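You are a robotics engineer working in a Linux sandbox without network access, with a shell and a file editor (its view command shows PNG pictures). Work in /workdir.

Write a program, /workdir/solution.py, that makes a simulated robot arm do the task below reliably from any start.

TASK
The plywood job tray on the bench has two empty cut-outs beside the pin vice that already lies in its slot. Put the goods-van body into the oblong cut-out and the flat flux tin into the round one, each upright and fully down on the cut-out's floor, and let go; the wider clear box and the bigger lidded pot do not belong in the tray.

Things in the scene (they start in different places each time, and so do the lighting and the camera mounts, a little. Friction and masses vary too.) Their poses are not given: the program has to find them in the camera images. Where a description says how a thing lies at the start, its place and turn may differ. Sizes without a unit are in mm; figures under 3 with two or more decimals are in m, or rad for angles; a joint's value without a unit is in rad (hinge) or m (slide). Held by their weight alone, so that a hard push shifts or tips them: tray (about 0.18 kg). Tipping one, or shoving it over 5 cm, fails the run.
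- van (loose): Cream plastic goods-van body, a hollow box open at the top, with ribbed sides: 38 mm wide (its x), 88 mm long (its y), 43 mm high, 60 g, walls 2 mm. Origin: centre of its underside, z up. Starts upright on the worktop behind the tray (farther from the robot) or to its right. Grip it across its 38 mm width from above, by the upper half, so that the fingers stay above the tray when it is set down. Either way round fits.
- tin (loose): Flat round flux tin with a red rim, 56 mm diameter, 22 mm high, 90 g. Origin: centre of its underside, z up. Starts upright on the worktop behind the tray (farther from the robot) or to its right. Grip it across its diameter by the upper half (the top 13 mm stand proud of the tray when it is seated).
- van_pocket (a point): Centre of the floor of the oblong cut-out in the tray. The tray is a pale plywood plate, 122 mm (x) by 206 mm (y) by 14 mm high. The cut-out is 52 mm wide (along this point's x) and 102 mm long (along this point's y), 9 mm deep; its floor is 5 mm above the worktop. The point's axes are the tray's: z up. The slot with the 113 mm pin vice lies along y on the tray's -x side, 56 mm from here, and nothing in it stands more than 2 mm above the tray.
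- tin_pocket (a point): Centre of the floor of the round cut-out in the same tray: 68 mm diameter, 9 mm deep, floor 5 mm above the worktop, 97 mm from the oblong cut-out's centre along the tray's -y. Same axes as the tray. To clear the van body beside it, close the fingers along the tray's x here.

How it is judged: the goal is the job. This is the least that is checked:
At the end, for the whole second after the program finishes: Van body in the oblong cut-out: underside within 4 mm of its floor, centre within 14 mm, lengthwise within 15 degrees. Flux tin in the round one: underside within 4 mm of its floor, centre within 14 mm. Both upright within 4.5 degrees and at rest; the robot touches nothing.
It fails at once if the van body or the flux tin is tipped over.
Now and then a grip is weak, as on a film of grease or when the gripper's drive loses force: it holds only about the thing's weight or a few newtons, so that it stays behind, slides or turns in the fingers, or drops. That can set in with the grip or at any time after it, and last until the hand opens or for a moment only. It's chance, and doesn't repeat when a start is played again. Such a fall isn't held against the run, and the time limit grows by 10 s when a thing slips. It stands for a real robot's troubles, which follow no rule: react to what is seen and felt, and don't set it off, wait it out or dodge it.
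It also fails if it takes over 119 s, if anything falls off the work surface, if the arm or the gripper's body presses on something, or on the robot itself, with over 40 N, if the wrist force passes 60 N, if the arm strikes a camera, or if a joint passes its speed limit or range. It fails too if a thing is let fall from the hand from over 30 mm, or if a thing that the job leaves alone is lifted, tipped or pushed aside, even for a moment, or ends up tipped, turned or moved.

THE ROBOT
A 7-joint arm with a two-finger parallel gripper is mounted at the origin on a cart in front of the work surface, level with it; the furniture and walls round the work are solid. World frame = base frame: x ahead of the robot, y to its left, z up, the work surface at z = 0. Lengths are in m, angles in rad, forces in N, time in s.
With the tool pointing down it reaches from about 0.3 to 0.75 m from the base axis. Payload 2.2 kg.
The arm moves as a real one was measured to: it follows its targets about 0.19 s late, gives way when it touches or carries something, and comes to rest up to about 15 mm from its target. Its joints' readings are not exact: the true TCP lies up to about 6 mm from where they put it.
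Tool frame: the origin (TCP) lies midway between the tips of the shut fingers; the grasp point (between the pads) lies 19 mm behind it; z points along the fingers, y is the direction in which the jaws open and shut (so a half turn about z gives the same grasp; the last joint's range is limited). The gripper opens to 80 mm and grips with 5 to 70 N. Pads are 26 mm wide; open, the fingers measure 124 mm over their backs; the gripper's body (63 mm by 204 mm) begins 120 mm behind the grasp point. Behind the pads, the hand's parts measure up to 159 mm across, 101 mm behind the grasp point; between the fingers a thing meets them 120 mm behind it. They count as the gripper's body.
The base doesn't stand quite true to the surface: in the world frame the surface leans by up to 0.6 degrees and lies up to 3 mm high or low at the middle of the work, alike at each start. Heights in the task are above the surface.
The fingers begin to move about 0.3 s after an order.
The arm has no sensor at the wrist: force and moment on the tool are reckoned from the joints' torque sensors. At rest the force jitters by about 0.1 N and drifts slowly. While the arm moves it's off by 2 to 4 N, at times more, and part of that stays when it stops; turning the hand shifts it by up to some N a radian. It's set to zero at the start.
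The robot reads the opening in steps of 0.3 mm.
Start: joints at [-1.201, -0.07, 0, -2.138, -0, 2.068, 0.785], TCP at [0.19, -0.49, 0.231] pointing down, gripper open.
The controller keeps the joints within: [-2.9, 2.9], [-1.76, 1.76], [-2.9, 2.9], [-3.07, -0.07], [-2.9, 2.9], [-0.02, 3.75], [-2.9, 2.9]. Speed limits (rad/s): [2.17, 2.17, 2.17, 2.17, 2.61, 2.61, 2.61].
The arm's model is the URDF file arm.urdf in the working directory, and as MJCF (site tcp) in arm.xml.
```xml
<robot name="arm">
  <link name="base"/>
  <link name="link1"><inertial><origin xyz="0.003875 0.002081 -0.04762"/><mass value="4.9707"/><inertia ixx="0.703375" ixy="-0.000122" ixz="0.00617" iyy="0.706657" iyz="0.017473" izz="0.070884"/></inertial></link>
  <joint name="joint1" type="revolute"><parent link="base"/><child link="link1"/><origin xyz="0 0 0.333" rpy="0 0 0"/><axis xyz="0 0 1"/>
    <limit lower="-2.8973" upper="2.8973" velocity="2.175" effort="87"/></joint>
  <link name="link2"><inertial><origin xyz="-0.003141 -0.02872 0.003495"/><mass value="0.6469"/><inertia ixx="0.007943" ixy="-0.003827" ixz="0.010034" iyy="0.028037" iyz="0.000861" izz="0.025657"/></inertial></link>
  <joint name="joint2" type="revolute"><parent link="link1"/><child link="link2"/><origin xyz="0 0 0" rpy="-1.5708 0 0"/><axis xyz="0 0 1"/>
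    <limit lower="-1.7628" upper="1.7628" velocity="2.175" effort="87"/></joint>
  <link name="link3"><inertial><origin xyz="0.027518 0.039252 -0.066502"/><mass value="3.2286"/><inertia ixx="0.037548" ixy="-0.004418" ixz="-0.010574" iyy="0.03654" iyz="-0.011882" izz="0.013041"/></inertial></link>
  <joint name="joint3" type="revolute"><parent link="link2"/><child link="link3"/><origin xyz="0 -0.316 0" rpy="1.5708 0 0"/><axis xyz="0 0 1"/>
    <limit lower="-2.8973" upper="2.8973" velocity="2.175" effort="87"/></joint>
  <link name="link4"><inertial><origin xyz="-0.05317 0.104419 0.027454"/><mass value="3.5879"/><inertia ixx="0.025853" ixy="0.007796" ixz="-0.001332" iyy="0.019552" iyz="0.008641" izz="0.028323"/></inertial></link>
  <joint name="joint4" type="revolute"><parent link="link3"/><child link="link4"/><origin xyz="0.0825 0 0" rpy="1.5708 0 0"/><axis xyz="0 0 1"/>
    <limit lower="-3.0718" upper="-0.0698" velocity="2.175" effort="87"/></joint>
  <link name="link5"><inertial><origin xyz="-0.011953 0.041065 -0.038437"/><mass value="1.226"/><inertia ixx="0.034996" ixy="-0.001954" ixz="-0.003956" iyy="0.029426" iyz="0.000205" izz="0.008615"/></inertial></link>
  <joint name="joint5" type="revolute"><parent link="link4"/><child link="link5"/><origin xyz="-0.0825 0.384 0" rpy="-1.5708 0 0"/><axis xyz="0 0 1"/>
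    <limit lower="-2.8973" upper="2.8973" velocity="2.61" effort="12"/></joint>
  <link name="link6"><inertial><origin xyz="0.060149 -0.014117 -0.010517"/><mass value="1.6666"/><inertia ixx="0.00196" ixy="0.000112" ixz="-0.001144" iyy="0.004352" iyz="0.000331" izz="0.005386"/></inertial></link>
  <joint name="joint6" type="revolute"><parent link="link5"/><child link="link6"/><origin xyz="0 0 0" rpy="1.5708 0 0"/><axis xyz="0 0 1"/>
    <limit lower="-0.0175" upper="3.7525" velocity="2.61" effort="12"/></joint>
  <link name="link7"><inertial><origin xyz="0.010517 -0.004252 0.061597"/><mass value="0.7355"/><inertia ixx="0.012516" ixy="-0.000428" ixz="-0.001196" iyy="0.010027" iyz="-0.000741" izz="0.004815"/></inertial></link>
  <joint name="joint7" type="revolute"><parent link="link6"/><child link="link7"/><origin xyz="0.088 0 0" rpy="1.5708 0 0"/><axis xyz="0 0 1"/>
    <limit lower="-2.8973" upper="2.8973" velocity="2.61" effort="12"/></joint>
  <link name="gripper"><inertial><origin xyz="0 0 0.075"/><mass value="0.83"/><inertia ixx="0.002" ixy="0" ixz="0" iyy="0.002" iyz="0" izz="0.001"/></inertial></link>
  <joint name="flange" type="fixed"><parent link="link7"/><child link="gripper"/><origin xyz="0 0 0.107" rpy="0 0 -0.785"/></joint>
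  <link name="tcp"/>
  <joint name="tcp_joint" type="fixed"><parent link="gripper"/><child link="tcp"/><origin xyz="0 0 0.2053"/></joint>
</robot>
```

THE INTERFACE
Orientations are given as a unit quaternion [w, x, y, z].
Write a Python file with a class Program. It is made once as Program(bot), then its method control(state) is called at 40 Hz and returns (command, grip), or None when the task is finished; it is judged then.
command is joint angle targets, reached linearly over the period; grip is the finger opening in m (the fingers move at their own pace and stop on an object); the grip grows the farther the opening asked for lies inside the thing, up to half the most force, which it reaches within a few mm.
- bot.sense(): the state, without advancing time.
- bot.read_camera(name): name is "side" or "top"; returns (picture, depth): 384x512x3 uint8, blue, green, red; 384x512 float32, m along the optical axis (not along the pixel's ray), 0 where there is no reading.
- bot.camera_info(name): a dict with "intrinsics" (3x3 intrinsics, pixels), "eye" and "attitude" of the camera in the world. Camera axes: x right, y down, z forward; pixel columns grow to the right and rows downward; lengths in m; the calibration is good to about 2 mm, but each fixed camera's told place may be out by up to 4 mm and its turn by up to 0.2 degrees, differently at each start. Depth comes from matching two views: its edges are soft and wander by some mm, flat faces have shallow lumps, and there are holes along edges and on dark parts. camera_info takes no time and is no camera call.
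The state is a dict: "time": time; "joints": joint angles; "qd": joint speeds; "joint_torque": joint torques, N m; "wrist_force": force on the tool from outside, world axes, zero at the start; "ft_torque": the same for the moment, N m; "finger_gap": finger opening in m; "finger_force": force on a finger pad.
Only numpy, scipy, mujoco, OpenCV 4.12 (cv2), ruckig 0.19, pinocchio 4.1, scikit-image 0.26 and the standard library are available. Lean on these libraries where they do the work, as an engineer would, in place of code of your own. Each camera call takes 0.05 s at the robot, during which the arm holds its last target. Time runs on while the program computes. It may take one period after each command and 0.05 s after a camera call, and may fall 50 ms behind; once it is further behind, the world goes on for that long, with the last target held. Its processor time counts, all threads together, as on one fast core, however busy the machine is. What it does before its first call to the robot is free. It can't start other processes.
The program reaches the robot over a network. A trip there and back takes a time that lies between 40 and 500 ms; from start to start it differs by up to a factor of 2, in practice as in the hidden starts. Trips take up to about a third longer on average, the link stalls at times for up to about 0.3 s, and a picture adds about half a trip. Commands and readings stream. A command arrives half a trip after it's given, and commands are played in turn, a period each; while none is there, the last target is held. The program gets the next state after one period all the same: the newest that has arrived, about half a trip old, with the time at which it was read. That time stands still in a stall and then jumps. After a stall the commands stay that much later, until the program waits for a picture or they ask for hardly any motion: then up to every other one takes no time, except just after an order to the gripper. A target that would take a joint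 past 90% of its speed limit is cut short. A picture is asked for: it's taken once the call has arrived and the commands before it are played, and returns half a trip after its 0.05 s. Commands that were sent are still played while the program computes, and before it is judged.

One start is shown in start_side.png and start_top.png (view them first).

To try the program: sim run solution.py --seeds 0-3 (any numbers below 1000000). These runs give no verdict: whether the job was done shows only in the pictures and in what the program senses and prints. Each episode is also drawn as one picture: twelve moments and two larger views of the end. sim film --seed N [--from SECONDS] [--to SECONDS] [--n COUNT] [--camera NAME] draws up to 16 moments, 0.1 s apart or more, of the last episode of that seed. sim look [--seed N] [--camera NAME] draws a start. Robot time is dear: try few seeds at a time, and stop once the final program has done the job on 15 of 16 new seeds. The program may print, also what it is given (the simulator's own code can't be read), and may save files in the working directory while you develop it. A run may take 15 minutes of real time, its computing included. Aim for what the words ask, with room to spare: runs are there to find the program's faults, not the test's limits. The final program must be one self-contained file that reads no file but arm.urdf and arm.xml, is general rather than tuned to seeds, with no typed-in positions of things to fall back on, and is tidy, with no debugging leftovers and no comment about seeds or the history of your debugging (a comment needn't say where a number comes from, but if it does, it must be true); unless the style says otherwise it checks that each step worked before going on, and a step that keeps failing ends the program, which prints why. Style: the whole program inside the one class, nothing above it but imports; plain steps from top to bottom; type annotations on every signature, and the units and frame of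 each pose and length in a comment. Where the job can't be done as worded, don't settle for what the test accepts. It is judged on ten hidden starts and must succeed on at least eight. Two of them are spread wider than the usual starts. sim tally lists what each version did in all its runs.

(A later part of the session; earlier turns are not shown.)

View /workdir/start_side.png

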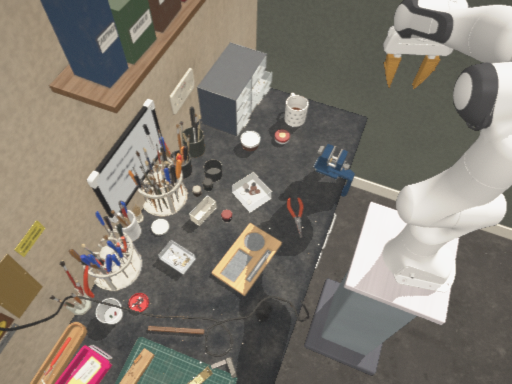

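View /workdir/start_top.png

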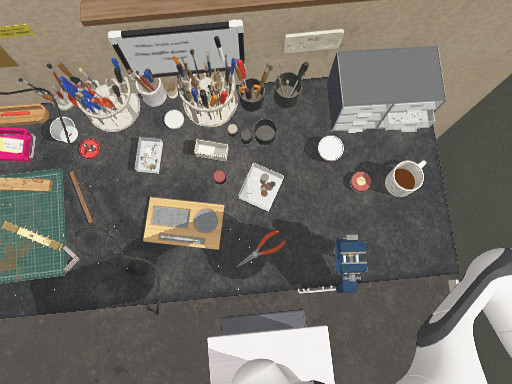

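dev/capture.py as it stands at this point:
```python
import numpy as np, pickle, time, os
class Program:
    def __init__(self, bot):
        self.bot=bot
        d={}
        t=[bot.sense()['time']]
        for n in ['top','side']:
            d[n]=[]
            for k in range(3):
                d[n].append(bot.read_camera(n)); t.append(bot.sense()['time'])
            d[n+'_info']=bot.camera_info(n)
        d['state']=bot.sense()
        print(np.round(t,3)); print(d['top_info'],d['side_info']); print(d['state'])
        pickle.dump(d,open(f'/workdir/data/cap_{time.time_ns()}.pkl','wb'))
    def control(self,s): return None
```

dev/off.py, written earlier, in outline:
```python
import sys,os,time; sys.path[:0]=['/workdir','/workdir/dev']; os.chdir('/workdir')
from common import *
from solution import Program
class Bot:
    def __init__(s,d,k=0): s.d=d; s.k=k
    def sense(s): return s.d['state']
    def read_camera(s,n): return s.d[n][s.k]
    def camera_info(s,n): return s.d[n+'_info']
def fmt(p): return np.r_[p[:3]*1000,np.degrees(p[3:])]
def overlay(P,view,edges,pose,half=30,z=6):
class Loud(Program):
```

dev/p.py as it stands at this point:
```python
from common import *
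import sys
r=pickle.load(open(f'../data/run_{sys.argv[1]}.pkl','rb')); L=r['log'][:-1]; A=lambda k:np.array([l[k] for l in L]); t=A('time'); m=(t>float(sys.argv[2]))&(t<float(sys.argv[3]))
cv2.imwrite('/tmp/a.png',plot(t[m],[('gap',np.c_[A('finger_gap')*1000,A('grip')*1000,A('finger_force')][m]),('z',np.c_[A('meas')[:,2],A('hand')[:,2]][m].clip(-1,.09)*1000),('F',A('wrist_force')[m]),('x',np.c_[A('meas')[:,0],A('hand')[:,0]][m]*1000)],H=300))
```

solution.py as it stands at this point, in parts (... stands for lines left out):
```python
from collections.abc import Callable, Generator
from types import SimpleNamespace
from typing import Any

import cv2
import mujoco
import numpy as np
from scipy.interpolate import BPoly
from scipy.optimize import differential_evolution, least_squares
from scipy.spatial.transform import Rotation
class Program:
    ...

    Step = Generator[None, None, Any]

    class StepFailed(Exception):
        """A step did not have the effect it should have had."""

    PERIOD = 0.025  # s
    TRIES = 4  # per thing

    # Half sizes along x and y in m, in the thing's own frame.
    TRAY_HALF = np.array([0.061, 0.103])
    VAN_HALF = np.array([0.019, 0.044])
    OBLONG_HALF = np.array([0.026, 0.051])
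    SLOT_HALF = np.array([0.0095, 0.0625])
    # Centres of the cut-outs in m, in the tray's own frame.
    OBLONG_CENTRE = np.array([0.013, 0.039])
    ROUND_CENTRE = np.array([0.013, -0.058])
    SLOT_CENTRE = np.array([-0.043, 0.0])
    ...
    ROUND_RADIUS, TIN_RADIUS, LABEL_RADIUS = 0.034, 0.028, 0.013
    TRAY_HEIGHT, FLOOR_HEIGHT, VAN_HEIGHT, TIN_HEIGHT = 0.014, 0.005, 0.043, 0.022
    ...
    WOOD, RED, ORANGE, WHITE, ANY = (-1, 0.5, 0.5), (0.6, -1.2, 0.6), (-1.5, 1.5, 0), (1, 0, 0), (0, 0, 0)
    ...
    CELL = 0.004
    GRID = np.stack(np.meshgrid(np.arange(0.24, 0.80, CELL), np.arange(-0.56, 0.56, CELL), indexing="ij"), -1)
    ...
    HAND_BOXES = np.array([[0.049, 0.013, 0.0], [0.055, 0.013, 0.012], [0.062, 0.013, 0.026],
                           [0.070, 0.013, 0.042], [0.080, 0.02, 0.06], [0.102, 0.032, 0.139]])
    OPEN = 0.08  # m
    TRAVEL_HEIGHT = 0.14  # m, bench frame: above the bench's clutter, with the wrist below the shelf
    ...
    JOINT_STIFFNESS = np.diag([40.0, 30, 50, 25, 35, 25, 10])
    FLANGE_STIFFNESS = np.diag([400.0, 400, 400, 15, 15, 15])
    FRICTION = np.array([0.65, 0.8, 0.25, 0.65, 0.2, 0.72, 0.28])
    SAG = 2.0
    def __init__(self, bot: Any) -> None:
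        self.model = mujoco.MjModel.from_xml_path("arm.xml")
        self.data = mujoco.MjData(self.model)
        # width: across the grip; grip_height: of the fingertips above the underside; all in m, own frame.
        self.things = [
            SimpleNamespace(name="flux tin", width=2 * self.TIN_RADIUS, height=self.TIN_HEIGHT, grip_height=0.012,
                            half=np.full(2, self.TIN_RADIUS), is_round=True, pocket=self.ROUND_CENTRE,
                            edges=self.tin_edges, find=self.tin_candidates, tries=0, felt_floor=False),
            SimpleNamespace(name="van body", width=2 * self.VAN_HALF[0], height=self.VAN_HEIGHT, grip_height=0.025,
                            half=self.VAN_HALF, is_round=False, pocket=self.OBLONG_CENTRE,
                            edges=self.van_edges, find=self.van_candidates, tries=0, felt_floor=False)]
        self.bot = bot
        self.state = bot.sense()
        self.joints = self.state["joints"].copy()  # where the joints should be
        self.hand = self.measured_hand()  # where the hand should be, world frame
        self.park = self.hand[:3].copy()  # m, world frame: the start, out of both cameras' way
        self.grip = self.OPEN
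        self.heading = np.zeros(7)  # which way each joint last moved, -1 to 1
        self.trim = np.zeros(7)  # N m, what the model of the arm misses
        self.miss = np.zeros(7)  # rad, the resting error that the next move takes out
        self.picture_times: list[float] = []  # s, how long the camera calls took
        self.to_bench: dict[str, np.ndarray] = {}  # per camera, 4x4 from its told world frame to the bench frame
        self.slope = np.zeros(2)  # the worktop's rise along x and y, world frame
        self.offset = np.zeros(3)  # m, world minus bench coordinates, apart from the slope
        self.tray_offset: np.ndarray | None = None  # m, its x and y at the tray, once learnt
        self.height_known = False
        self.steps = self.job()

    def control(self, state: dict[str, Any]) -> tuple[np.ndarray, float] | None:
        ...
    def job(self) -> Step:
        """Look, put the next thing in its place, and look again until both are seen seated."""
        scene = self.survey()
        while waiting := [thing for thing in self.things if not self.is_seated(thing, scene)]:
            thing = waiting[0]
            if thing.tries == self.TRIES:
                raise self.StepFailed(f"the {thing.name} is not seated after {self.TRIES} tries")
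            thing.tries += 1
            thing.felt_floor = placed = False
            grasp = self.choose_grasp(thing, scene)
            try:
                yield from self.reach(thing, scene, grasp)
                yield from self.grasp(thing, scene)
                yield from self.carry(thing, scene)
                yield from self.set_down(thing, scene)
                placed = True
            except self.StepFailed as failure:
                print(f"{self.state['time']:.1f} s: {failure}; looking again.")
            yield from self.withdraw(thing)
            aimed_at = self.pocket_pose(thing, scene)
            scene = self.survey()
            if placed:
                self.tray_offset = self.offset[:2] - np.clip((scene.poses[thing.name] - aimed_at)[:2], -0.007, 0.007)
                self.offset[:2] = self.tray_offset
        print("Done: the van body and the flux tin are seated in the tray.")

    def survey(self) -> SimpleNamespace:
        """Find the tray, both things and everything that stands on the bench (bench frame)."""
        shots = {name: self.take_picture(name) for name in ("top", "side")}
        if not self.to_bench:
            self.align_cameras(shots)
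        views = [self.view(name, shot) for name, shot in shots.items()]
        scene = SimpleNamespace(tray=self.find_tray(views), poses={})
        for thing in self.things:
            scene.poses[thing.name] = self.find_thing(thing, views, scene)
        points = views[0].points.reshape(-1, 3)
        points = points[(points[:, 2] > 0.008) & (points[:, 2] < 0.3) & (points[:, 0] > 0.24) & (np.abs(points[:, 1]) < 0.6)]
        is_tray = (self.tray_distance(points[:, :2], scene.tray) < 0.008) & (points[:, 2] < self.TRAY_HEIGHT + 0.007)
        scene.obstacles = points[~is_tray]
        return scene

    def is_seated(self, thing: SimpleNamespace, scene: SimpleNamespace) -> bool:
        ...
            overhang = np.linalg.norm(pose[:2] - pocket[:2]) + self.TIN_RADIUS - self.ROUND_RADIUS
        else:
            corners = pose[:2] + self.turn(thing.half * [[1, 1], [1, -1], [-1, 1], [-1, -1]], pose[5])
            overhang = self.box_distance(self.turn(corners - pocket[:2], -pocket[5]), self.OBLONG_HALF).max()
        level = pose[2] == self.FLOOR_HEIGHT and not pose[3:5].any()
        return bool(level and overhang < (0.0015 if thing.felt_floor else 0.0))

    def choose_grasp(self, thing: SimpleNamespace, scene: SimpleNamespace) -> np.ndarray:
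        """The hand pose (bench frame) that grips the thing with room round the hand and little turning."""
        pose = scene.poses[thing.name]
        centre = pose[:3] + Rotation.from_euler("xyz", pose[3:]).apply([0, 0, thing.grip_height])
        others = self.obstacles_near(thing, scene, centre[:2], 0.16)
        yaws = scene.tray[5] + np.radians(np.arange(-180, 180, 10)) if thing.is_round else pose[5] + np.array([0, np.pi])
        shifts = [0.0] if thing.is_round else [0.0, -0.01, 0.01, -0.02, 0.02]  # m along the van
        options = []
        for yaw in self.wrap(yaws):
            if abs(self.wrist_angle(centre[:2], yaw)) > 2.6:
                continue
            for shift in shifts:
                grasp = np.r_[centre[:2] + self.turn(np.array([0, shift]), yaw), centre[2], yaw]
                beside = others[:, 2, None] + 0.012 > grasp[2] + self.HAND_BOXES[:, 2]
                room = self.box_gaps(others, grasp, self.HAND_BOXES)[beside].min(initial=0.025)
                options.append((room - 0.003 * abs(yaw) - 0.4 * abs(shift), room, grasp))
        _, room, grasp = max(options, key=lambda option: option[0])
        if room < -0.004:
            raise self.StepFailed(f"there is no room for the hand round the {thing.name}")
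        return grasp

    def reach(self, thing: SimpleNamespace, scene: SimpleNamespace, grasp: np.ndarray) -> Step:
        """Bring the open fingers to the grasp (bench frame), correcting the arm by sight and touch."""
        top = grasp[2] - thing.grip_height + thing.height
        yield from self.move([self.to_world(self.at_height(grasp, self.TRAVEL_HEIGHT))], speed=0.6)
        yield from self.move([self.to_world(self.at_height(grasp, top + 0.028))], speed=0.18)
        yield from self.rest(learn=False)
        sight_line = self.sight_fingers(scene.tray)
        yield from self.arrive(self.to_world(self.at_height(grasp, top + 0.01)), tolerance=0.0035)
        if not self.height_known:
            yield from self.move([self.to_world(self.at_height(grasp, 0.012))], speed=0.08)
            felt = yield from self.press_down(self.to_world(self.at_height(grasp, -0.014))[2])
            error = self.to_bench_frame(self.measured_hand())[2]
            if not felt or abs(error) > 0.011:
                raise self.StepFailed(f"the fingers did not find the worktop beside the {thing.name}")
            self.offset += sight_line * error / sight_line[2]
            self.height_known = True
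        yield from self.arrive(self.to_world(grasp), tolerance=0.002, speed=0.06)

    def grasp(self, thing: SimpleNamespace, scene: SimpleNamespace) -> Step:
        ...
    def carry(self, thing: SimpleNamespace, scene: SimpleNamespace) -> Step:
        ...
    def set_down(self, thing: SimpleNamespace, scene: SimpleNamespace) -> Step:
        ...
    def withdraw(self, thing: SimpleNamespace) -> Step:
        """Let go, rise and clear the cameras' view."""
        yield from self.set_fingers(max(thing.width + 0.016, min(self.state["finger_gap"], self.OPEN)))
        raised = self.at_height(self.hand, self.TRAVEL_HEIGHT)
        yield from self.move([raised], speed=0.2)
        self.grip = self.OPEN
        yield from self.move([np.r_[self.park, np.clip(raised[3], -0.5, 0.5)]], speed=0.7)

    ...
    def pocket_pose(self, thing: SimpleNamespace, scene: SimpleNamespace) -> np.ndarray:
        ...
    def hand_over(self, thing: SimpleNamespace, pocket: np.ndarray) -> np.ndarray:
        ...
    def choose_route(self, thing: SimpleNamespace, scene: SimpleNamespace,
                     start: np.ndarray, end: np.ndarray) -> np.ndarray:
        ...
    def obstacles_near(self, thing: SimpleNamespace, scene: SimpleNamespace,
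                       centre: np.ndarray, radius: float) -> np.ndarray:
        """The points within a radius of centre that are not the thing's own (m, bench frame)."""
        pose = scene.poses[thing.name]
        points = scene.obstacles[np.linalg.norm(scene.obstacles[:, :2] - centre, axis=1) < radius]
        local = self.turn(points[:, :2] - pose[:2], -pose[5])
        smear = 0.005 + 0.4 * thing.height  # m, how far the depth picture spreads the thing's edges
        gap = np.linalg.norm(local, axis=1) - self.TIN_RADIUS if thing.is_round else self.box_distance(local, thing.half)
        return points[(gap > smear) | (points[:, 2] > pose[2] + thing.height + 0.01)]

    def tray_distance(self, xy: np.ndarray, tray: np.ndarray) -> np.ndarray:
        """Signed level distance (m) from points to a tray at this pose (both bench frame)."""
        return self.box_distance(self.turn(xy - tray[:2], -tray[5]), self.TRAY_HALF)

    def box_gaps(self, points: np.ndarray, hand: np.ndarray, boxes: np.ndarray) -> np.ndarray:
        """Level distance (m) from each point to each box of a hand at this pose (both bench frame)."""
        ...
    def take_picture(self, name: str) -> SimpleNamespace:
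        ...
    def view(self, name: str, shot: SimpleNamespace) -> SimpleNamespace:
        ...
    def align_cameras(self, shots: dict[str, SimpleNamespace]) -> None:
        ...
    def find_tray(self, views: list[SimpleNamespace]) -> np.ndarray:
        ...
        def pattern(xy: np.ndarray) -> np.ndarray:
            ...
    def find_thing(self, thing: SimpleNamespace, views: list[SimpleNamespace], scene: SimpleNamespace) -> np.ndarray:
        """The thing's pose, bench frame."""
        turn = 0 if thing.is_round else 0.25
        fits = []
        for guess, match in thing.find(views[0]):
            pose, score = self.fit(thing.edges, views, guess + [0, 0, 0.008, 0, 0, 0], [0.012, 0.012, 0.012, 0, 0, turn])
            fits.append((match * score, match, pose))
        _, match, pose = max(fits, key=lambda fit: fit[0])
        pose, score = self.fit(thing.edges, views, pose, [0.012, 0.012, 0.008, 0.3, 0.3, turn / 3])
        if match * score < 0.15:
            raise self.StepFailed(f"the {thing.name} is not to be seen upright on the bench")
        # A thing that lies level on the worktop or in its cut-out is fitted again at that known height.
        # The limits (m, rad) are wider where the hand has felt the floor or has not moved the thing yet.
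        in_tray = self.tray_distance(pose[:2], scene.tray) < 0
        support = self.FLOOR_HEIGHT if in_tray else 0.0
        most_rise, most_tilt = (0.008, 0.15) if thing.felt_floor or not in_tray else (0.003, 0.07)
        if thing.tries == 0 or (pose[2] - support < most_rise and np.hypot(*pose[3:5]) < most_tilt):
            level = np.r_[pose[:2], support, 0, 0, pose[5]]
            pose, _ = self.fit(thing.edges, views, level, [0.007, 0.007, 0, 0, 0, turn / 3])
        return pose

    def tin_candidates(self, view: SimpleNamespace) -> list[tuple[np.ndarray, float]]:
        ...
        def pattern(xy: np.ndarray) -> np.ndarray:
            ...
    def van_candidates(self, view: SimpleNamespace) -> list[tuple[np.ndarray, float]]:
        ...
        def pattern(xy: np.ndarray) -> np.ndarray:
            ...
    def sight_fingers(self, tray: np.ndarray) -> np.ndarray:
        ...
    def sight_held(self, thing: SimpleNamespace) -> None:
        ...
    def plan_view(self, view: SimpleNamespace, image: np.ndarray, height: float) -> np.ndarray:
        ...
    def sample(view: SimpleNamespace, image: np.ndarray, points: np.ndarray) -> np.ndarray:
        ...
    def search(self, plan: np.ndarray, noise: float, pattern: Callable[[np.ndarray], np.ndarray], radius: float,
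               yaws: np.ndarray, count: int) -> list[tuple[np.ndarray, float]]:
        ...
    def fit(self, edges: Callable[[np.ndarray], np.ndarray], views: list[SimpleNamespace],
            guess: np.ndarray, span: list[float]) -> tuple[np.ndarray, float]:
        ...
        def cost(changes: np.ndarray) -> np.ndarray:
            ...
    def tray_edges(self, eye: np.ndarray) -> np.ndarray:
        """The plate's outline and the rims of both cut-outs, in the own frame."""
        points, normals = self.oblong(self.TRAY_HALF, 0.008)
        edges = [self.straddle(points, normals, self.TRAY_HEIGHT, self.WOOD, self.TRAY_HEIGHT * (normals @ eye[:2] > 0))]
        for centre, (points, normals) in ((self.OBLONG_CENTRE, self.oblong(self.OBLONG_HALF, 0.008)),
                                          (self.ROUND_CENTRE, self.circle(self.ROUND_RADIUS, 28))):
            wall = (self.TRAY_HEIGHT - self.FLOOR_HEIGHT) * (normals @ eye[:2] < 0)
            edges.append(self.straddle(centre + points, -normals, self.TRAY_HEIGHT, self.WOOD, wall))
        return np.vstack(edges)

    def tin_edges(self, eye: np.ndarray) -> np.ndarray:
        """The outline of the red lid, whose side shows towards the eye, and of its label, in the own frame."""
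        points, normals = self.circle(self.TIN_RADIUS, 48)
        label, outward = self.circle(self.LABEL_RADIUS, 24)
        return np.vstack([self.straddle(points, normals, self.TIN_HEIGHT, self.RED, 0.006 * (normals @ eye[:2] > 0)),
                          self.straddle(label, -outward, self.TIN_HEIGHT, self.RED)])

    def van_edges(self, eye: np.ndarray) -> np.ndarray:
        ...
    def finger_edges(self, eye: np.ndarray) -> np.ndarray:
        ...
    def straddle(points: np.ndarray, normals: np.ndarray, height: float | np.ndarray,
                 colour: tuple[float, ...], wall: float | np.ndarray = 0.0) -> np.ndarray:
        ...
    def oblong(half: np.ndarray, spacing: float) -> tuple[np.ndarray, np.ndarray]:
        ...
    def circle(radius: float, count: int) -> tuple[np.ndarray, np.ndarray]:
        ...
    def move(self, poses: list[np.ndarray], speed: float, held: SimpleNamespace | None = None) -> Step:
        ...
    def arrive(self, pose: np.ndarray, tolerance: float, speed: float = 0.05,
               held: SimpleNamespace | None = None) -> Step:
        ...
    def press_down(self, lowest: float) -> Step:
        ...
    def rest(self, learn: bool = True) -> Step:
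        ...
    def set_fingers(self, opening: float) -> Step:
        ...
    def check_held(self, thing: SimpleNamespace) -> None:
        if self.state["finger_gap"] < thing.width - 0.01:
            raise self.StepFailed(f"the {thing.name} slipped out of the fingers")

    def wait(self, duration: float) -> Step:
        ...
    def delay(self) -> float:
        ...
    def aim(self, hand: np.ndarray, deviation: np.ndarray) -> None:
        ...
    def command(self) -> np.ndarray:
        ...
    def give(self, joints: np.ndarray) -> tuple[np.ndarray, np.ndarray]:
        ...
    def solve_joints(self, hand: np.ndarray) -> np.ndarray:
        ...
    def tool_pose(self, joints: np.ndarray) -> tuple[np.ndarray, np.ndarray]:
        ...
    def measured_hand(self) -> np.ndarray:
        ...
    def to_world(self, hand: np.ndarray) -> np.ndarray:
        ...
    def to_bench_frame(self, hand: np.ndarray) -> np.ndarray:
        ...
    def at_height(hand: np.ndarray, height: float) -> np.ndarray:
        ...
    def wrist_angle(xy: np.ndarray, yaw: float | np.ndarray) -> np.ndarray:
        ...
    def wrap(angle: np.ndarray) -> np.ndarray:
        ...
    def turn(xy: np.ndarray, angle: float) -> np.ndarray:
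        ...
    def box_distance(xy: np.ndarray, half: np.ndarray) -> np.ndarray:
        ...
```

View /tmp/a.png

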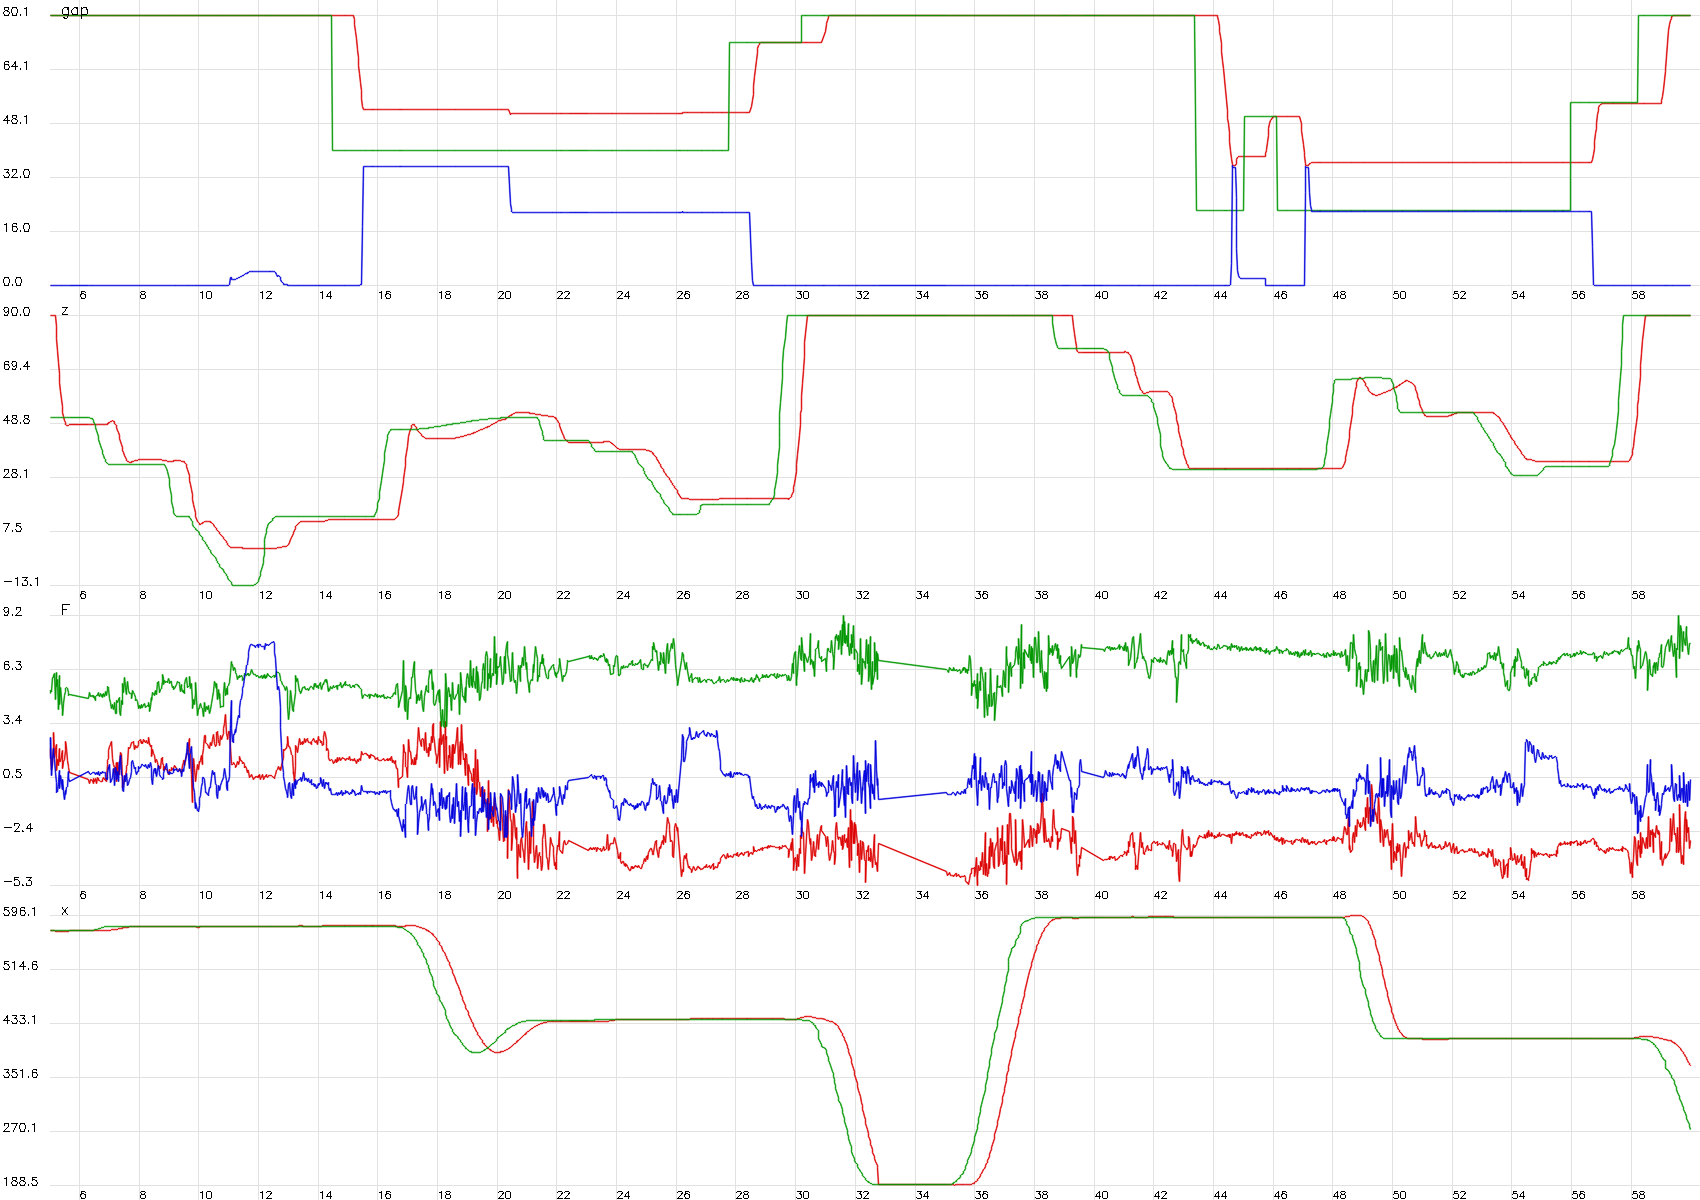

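```bash
cd /workdir; python - <<'E'
s=open('solution.py').read()
def rep(a,b):
    global s
    assert a in s,a
    s=s.replace(a,b)
def between(a,b,new):
    global s
    i=s.index(a); j=s.index(b,i); s=s[:i]+new+s[j:]
between("        points, normals = self.oblong(self.TRAY_HALF, 0.008)","    def tin_edges",'''        # Walls are shaded, so the edge of the wood appears about halfway down those that the eye sees.
        points, normals = self.oblong(self.TRAY_HALF, 0.008)
        wall = self.TRAY_HEIGHT / 2 * (normals @ eye[:2] > 0)
        edges = [self.straddle(points, normals, self.TRAY_HEIGHT, self.WOOD, wall)]
        for centre, (points, normals) in ((self.OBLONG_CENTRE, self.oblong(self.OBLONG_HALF, 0.008)),
                                          (self.ROUND_CENTRE, self.circle(self.ROUND_RADIUS, 28))):
            wall = (self.TRAY_HEIGHT - self.FLOOR_HEIGHT) / 2 * (normals @ eye[:2] < 0)
            edges.append(self.straddle(centre + points, -normals, self.TRAY_HEIGHT, self.WOOD, wall))
        return np.vstack(edges)

''')
between("        # A thing that lies level","            level = np.r_",'''        # A thing that lies level on the worktop or in its cut-out is fitted again at that known height.
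        # Shadows can fake a tilt, so a rise (m) or tilt (rad) counts for less where the hand has felt the floor.
        in_tray = self.tray_distance(pose[:2], scene.tray) < 0
        support = self.FLOOR_HEIGHT if in_tray else 0.0
        most_rise, most_tilt = (0.008, 0.3) if thing.felt_floor else (0.003, 0.07) if in_tray else (0.008, 0.15)
        if thing.tries == 0 or (pose[2] - support < most_rise and np.hypot(*pose[3:5]) < most_tilt):
''')
rep("[0.012, 0.012, 0.008, 0.3, 0.3, turn / 3]","[0.014, 0.014, 0.008, 0.4, 0.4, turn / 3]")
rep("scene = SimpleNamespace(tray=self.find_tray(views), poses={})","scene = SimpleNamespace(tray=self.find_tray(views), poses={}, eye=views[0].eye)")
between("    def choose_grasp(","    def reach(",'''    def choose_grasp(self, thing: SimpleNamespace, scene: SimpleNamespace) -> tuple[np.ndarray, float]:
        """The hand pose (bench frame) and opening (m) that grip the thing with room round the hand."""
        pose = scene.poses[thing.name]
        centre = pose[:3] + Rotation.from_euler("xyz", pose[3:]).apply([0, 0, thing.grip_height])
        # Keep 12 mm above what the depth picture shows, and 1 mm above the tray, whose height is known.
        on_tray = self.GRID[self.tray_distance(self.GRID, scene.tray) < 0.002]
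        others = np.vstack([self.obstacles_near(thing, scene, centre[:2], 0.16) + [0, 0, 0.012],
                            np.c_[on_tray, np.full(len(on_tray), self.TRAY_HEIGHT + 0.001)]])
        beside = others[:, 2, None] > centre[2] + self.HAND_BOXES[:, 2]
        if thing.is_round:
            yaws, shifts = scene.tray[5] + np.radians(np.arange(-180, 180, 10)), [0.0]
        else:
            yaws, shifts = pose[5] + np.array([0, np.pi]), [0.0, -0.01, 0.01, -0.02, 0.02]  # m along the van
        yaws = [yaw for yaw in self.wrap(yaws) if abs(self.wrist_angle(centre[:2], yaw)) < 2.6]
        openings = np.arange(self.OPEN, thing.width + 0.015, -0.008)
        options = []
        for yaw, shift, opening in itertools.product(yaws, shifts, openings):
            grasp = np.r_[centre[:2] + self.turn(np.array([0, shift]), yaw), centre[2], yaw]
            boxes = self.HAND_BOXES.copy()
            boxes[:-1, 0] -= (self.OPEN - opening) / 2
            room = self.box_gaps(others, grasp, boxes)[beside].min(initial=0.02)
            merit = room - 0.003 * abs(yaw) - 0.5 * abs(shift) - 0.3 * (self.OPEN - opening)
            options.append((merit, room, grasp, opening))
        _, room, grasp, opening = max(options, key=lambda option: option[0])
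        if room < -0.004:
            raise self.StepFailed(f"there is no room for the hand round the {thing.name}")
        return grasp, opening

''')
rep("from collections.abc","import itertools\nfrom collections.abc")
rep("            grasp = self.choose_grasp(thing, scene)\n","            grasp, self.grip = self.choose_grasp(thing, scene)\n")
rep("            thing.tries += 1\n","""            if self.state["time"] + self.TRY_TIME > self.time_limit:
                raise self.StepFailed(f"the {thing.name} is not seated and there is no time for another try")
            thing.tries += 1
""")
rep("    TRIES = 4  # per thing\n","    TRIES = 5  # per thing\n    TRY_TIME = 22.0  # s, the least that one try and its check take\n")
rep("        self.height_known = False\n","        self.height_known = False\n        self.time_limit = 119.0  # s\n")
rep("""            raise self.StepFailed(f"the {thing.name} slipped""","""            self.time_limit += 10  # s, granted for a slip
            raise self.StepFailed(f"the {thing.name} slipped""")
rep("        self.grip = self.OPEN\n        yield from self.move([np.r_[self.park","        yield from self.move([np.r_[self.park")
between("        local = self.turn(points[:, :2] - pose[:2], -pose[5])\n","    def tray_distance",'''        # The depth picture smears a thing along the rays that pass through it or close by.
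        rays, gaps = points - scene.eye, []
        for height in (0, thing.height / 2, thing.height):
            centre_line = pose[:3] + Rotation.from_euler("xyz", pose[3:]).apply([0, 0, height])
            passing = scene.eye[:2] + rays[:, :2] * (centre_line[2] - scene.eye[2]) / rays[:, 2:]
            local = self.turn(passing - centre_line[:2], -pose[5])
            gaps.append(np.linalg.norm(local, axis=1) - self.TIN_RADIUS if thing.is_round
                        else self.box_distance(local, thing.half))
        return points[(np.min(gaps, axis=0) > 0.013) | (points[:, 2] > pose[2] + thing.height + 0.012)]

''')
open('solution.py','w').write(s)
E
sed -i 's/range(3)/range(1)/; /print(/d; s#data/cap_#data/lay_#' dev/capture.py
sim run dev/capture.py --seeds 100-123 | tail -1
cat > dev/lay.py <<'E'
from off import *
ds=load()+[pickle.load(open(f,'rb')) for f in sorted(glob.glob('data/lay_*.pkl'))]
class Q(Program):
    def fit(s,e,v,g,sp):
        p,sc=super().fit(e,v,g,sp); s.L.append((e.__name__,sp,sc,p)); return p,sc
    def search(s,*a):
        r=super().search(*a); s.M.append([m for _,m in r]); return r
ims=[]
for i,d in enumerate(ds):
    P=Q(Bot(d)); P.L=[]; P.M=[]
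    try:
        t=time.process_time(); sc=P.survey(); o=[f'{i:2d} {time.process_time()-t:.1f}s tray',fmt(sc.tray)[[0,1,5]].round(),round(P.L[2][2],2)]
        im=ortho(d['top'][0][0],d['top_info'],0.014,0.28,0.78,-0.5,0.5,0.0025); px=lambda p:(int((0.5-p[1])/.0025),int((0.78-p[0])/.0025))
        for th,M in zip(P.things,P.M[-2:]):
            S=[x[2] for x in P.L if x[0][:3]==('tin' if th.is_round else 'van')]; pr=np.sort(np.array(M)*S[:len(M)])[::-1]
            t=time.process_time(); g,op=P.choose_grasp(th,sc); th.in_hand=np.array([0,0,-th.grip_height]); e=P.hand_over(th,P.pocket_pose(th,sc)); via=P.choose_route(th,sc,g,e)
            o+=['|',fmt(sc.poses[th.name])[[0,1,5]].round(),f'{pr[0]:.2f}/{pr[1]:.2f} yaw {np.degrees(g[3]):.0f} sh {np.linalg.norm(g[:2]-sc.poses[th.name][:2])*1000:.0f} op {op*1000:.0f} h {(via[2]-th.grip_height)*1000:.0f} {time.process_time()-t:.1f}s']
            u=np.linspace(0,1,20)[:,None]; cv2.polylines(im,[np.array([px(p) for p in (1-u)**2*g+2*u*(1-u)*via+u*u*e])],False,(0,255,0))
            cv2.line(im,px(g[:2]+P.turn(np.array([.05,0]),g[3])),px(g[:2]-P.turn(np.array([.05,0]),g[3])),(255,255,0),1)
        print(*o)
    except Program.StepFailed as e: print(i,'FAIL',e)
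    cv2.putText(im,str(i),(4,190),0,0.5,(0,255,255)); ims.append(im)
cv2.imwrite('/tmp/a.png',np.vstack([np.hstack(ims[i:i+4]) for i in range(0,32,4)]))
E
cd dev; python lay.py
```

View /tmp/a.png

```text
24 run
 0 1.4s tray [458. 213. -17.] 0.68 | [ 525. -233.    0.] 0.28/0.03 yaw -7 sh 0 op 80 h 34 0.2s | [606. 358.  10.] 0.43/0.14 yaw 10 sh 0 op 80 h 34 0.1s
 1 1.4s tray [402. 174.  16.] 0.67 | [ 573. -311.    0.] 0.37/0.02 yaw -74 sh 0 op 80 h 34 0.3s | [586. 293.   4.] 0.33/0.18 yaw 4 sh 0 op 80 h 34 0.1s
 2 1.4s tray [479. 203. -15.] 0.7 | [602. 194.   0.] 0.26/0.02 yaw 45 sh 0 op 80 h 34 0.1s | [619. 356.  -0.] 0.34/0.15 yaw -0 sh 0 op 80 h 34 0.1s
 3 1.4s tray [456. 190.  -6.] 0.62 | [ 555. -170.    0.] 0.30/0.03 yaw 4 sh 0 op 80 h 39 0.2s | [604. 255.  12.] 0.36/0.12 yaw 12 sh 0 op 80 h 34 0.1s
 4 1.4s tray [456. 220. -15.] 0.67 | [596. 256.   0.] 0.42/0.04 yaw 35 sh 0 op 80 h 34 0.1s | [ 587. -181.  -15.] 0.32/0.15 yaw -15 sh 20 op 72 h 52 0.2s
 5 1.4s tray [419. 162.  14.] 0.52 | [ 587. -301.    0.] 0.40/0.03 yaw 74 sh 0 op 80 h 37 0.3s | [592. 286.  -1.] 0.32/0.17 yaw -1 sh 0 op 80 h 34 0.1s
 6 1.4s tray [409. 180.  15.] 0.62 | [652. 182.   0.] 0.35/0.03 yaw 25 sh 0 op 80 h 34 0.2s | [ 443. -309.  -14.] 0.33/0.14 yaw -14 sh 0 op 80 h 53 0.1s
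 7 1.4s tray [442. 182.  -9.] 0.66 | [560. 311.   0.] 0.35/0.03 yaw 1 sh 0 op 80 h 34 0.1s | [649. 231.  37.] 0.36/0.17 yaw 37 sh 0 op 80 h 34 0.2s
 8 1.4s tray [457. 211.  -2.] 0.68 | [ 599. -185.    0.] 0.20/0.02 yaw -2 sh 0 op 80 h 50 0.2s | [595. 209.  -5.] 0.31/0.15 yaw -5 sh 0 op 80 h 34 0.1s
 9 1.4s tray [450. 241. -16.] 0.72 | [649. 227.   0.] 0.30/0.03 yaw 4 sh 0 op 80 h 34 0.2s | [624. 347.   9.] 0.37/0.12 yaw 9 sh 0 op 80 h 34 0.1s
10 1.3s tray [445. 229. -16.] 0.65 | [670. 186.   0.] 0.31/0.03 yaw 24 sh 0 op 80 h 34 0.2s | [608. 372.  -3.] 0.38/0.16 yaw -3 sh 0 op 80 h 34 0.1s
11 1.3s tray [448. 186.   3.] 0.58 | [627. 143.   0.] 0.34/0.02 yaw -67 sh 0 op 80 h 37 0.2s | [589. 261.  -3.] 0.31/0.17 yaw -3 sh 0 op 80 h 34 0.1s
12 1.4s tray [447. 240. -13.] 0.69 | [630. 181.   0.] 0.36/0.02 yaw 7 sh 0 op 80 h 34 0.2s | [608. 292. -21.] 0.38/0.17 yaw -21 sh 0 op 80 h 34 0.1s
13 1.4s tray [543. 242.  13.] 0.62 | [673. 216.   0.] 0.37/0.03 yaw 73 sh 0 op 80 h 34 0.2s | [ 486. -221.   -8.] 0.34/0.14 yaw -8 sh 0 op 80 h 34 0.1s
14 1.4s tray [473. 195. -17.] 0.67 | [671. 110.   0.] 0.38/0.02 yaw 63 sh 0 op 80 h 47 0.3s | [629. 219.  -6.] 0.36/0.16 yaw -6 sh 0 op 80 h 34 0.1s
15 1.3s tray [462. 199.  -1.] 0.69 | [659. 122.   0.] 0.32/0.02 yaw 59 sh 0 op 80 h 34 0.2s | [ 448. -186.  -10.] 0.27/0.16 yaw -10 sh 0 op 80 h 34 0.1s
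16 1.3s tray [460. 181.   5.] 0.71 | [ 442. -152.    0.] 0.24/0.03 yaw -5 sh 0 op 80 h 34 0.2s | [653. 222.  18.] 0.31/0.16 yaw 18 sh 0 op 80 h 34 0.1s
17 1.3s tray [414. 162.   9.] 0.66 | [ 477. -244.    0.] 0.35/0.03 yaw -1 sh 0 op 80 h 34 0.2s | [564. 288. -24.] 0.39/0.18 yaw -24 sh 0 op 80 h 34 0.1s
18 1.3s tray [459. 194.   2.] 0.68 | [617. 335.   0.] 0.32/0.02 yaw 2 sh 0 op 80 h 34 0.2s | [670. 174.  11.] 0.26/0.16 yaw 11 sh 20 op 80 h 34 0.2s
19 1.3s tray [472. 222. -12.] 0.68 | [ 568. -153.    0.] 0.37/0.03 yaw 28 sh 0 op 80 h 50 0.2s | [608. 201.   3.] 0.32/0.14 yaw 3 sh 0 op 80 h 34 0.1s
20 1.3s tray [436. 173.  10.] 0.69 | [559. 312.   0.] 0.45/0.03 yaw -0 sh 0 op 80 h 34 0.2s | [600. 213.  21.] 0.35/0.16 yaw 21 sh 0 op 80 h 34 0.1s
21 1.4s tray [463. 217. -12.] 0.68 | [ 614. -174.    0.] 0.31/0.03 yaw -2 sh 0 op 80 h 48 0.2s | [600. 258. -22.] 0.35/0.09 yaw -22 sh 0 op 80 h 34 0.1s
22 1.3s tray [443. 179.   7.] 0.66 | [ 446. -266.    0.] 0.34/0.03 yaw -53 sh 0 op 80 h 34 0.2s | [663. 232.  -2.] 0.33/0.14 yaw -2 sh 0 op 80 h 34 0.1s
23 FAIL there is no room for the hand round the van body
24 1.3s tray [410. 171.   9.] 0.62 | [ 578. -274.    0.] 0.31/0.03 yaw 49 sh 0 op 80 h 55 0.2s | [537. 192.  15.] 0.39/0.17 yaw 15 sh 0 op 80 h 34 0.1s
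25 1.3s tray [438. 184.  -5.] 0.6 | [ 465. -222.    0.] 0.22/0.03 yaw -25 sh 0 op 80 h 34 0.2s | [569. 270. -19.] 0.35/0.16 yaw -19 sh 0 op 80 h 34 0.1s
26 1.3s tray [450. 178.   9.] 0.69 | [ 538. -274.    0.] 0.39/0.03 yaw -1 sh 0 op 80 h 34 0.2s | [575. 333. -22.] 0.42/0.15 yaw -22 sh 0 op 80 h 34 0.1s
27 1.3s tray [445. 189. -10.] 0.7 | [628. 305.   0.] 0.34/0.03 yaw -0 sh 0 op 80 h 34 0.1s | [ 496. -252.    9.] 0.34/0.15 yaw 9 sh 0 op 80 h 34 0.2s
28 1.4s tray [452. 193.   5.] 0.59 | [631. 313.   0.] 0.35/0.03 yaw -5 sh 0 op 80 h 34 0.2s | [627. 185.   7.] 0.34/0.14 yaw 7 sh 0 op 80 h 34 0.1s
29 1.4s tray [460. 189.  -5.] 0.64 | [ 507. -204.    0.] 0.26/0.03 yaw -5 sh 0 op 80 h 34 0.2s | [626. 227.  28.] 0.33/0.14 yaw 28 sh 0 op 80 h 34 0.1s
30 1.4s tray [468. 210. -10.] 0.65 | [ 500. -144.    0.] 0.35/0.03 yaw 20 sh 0 op 80 h 34 0.2s | [595. 185. -22.] 0.39/0.16 yaw -22 sh 0 op 80 h 34 0.1s
31 1.4s tray [468. 211. -11.] 0.71 | [ 481. -217.    0.] 0.23/0.02 yaw -1 sh 0 op 80 h 34 0.2s | [594. 199. -24.] 0.29/0.12 yaw -24 sh 0 op 80 h 34 0.1s
```

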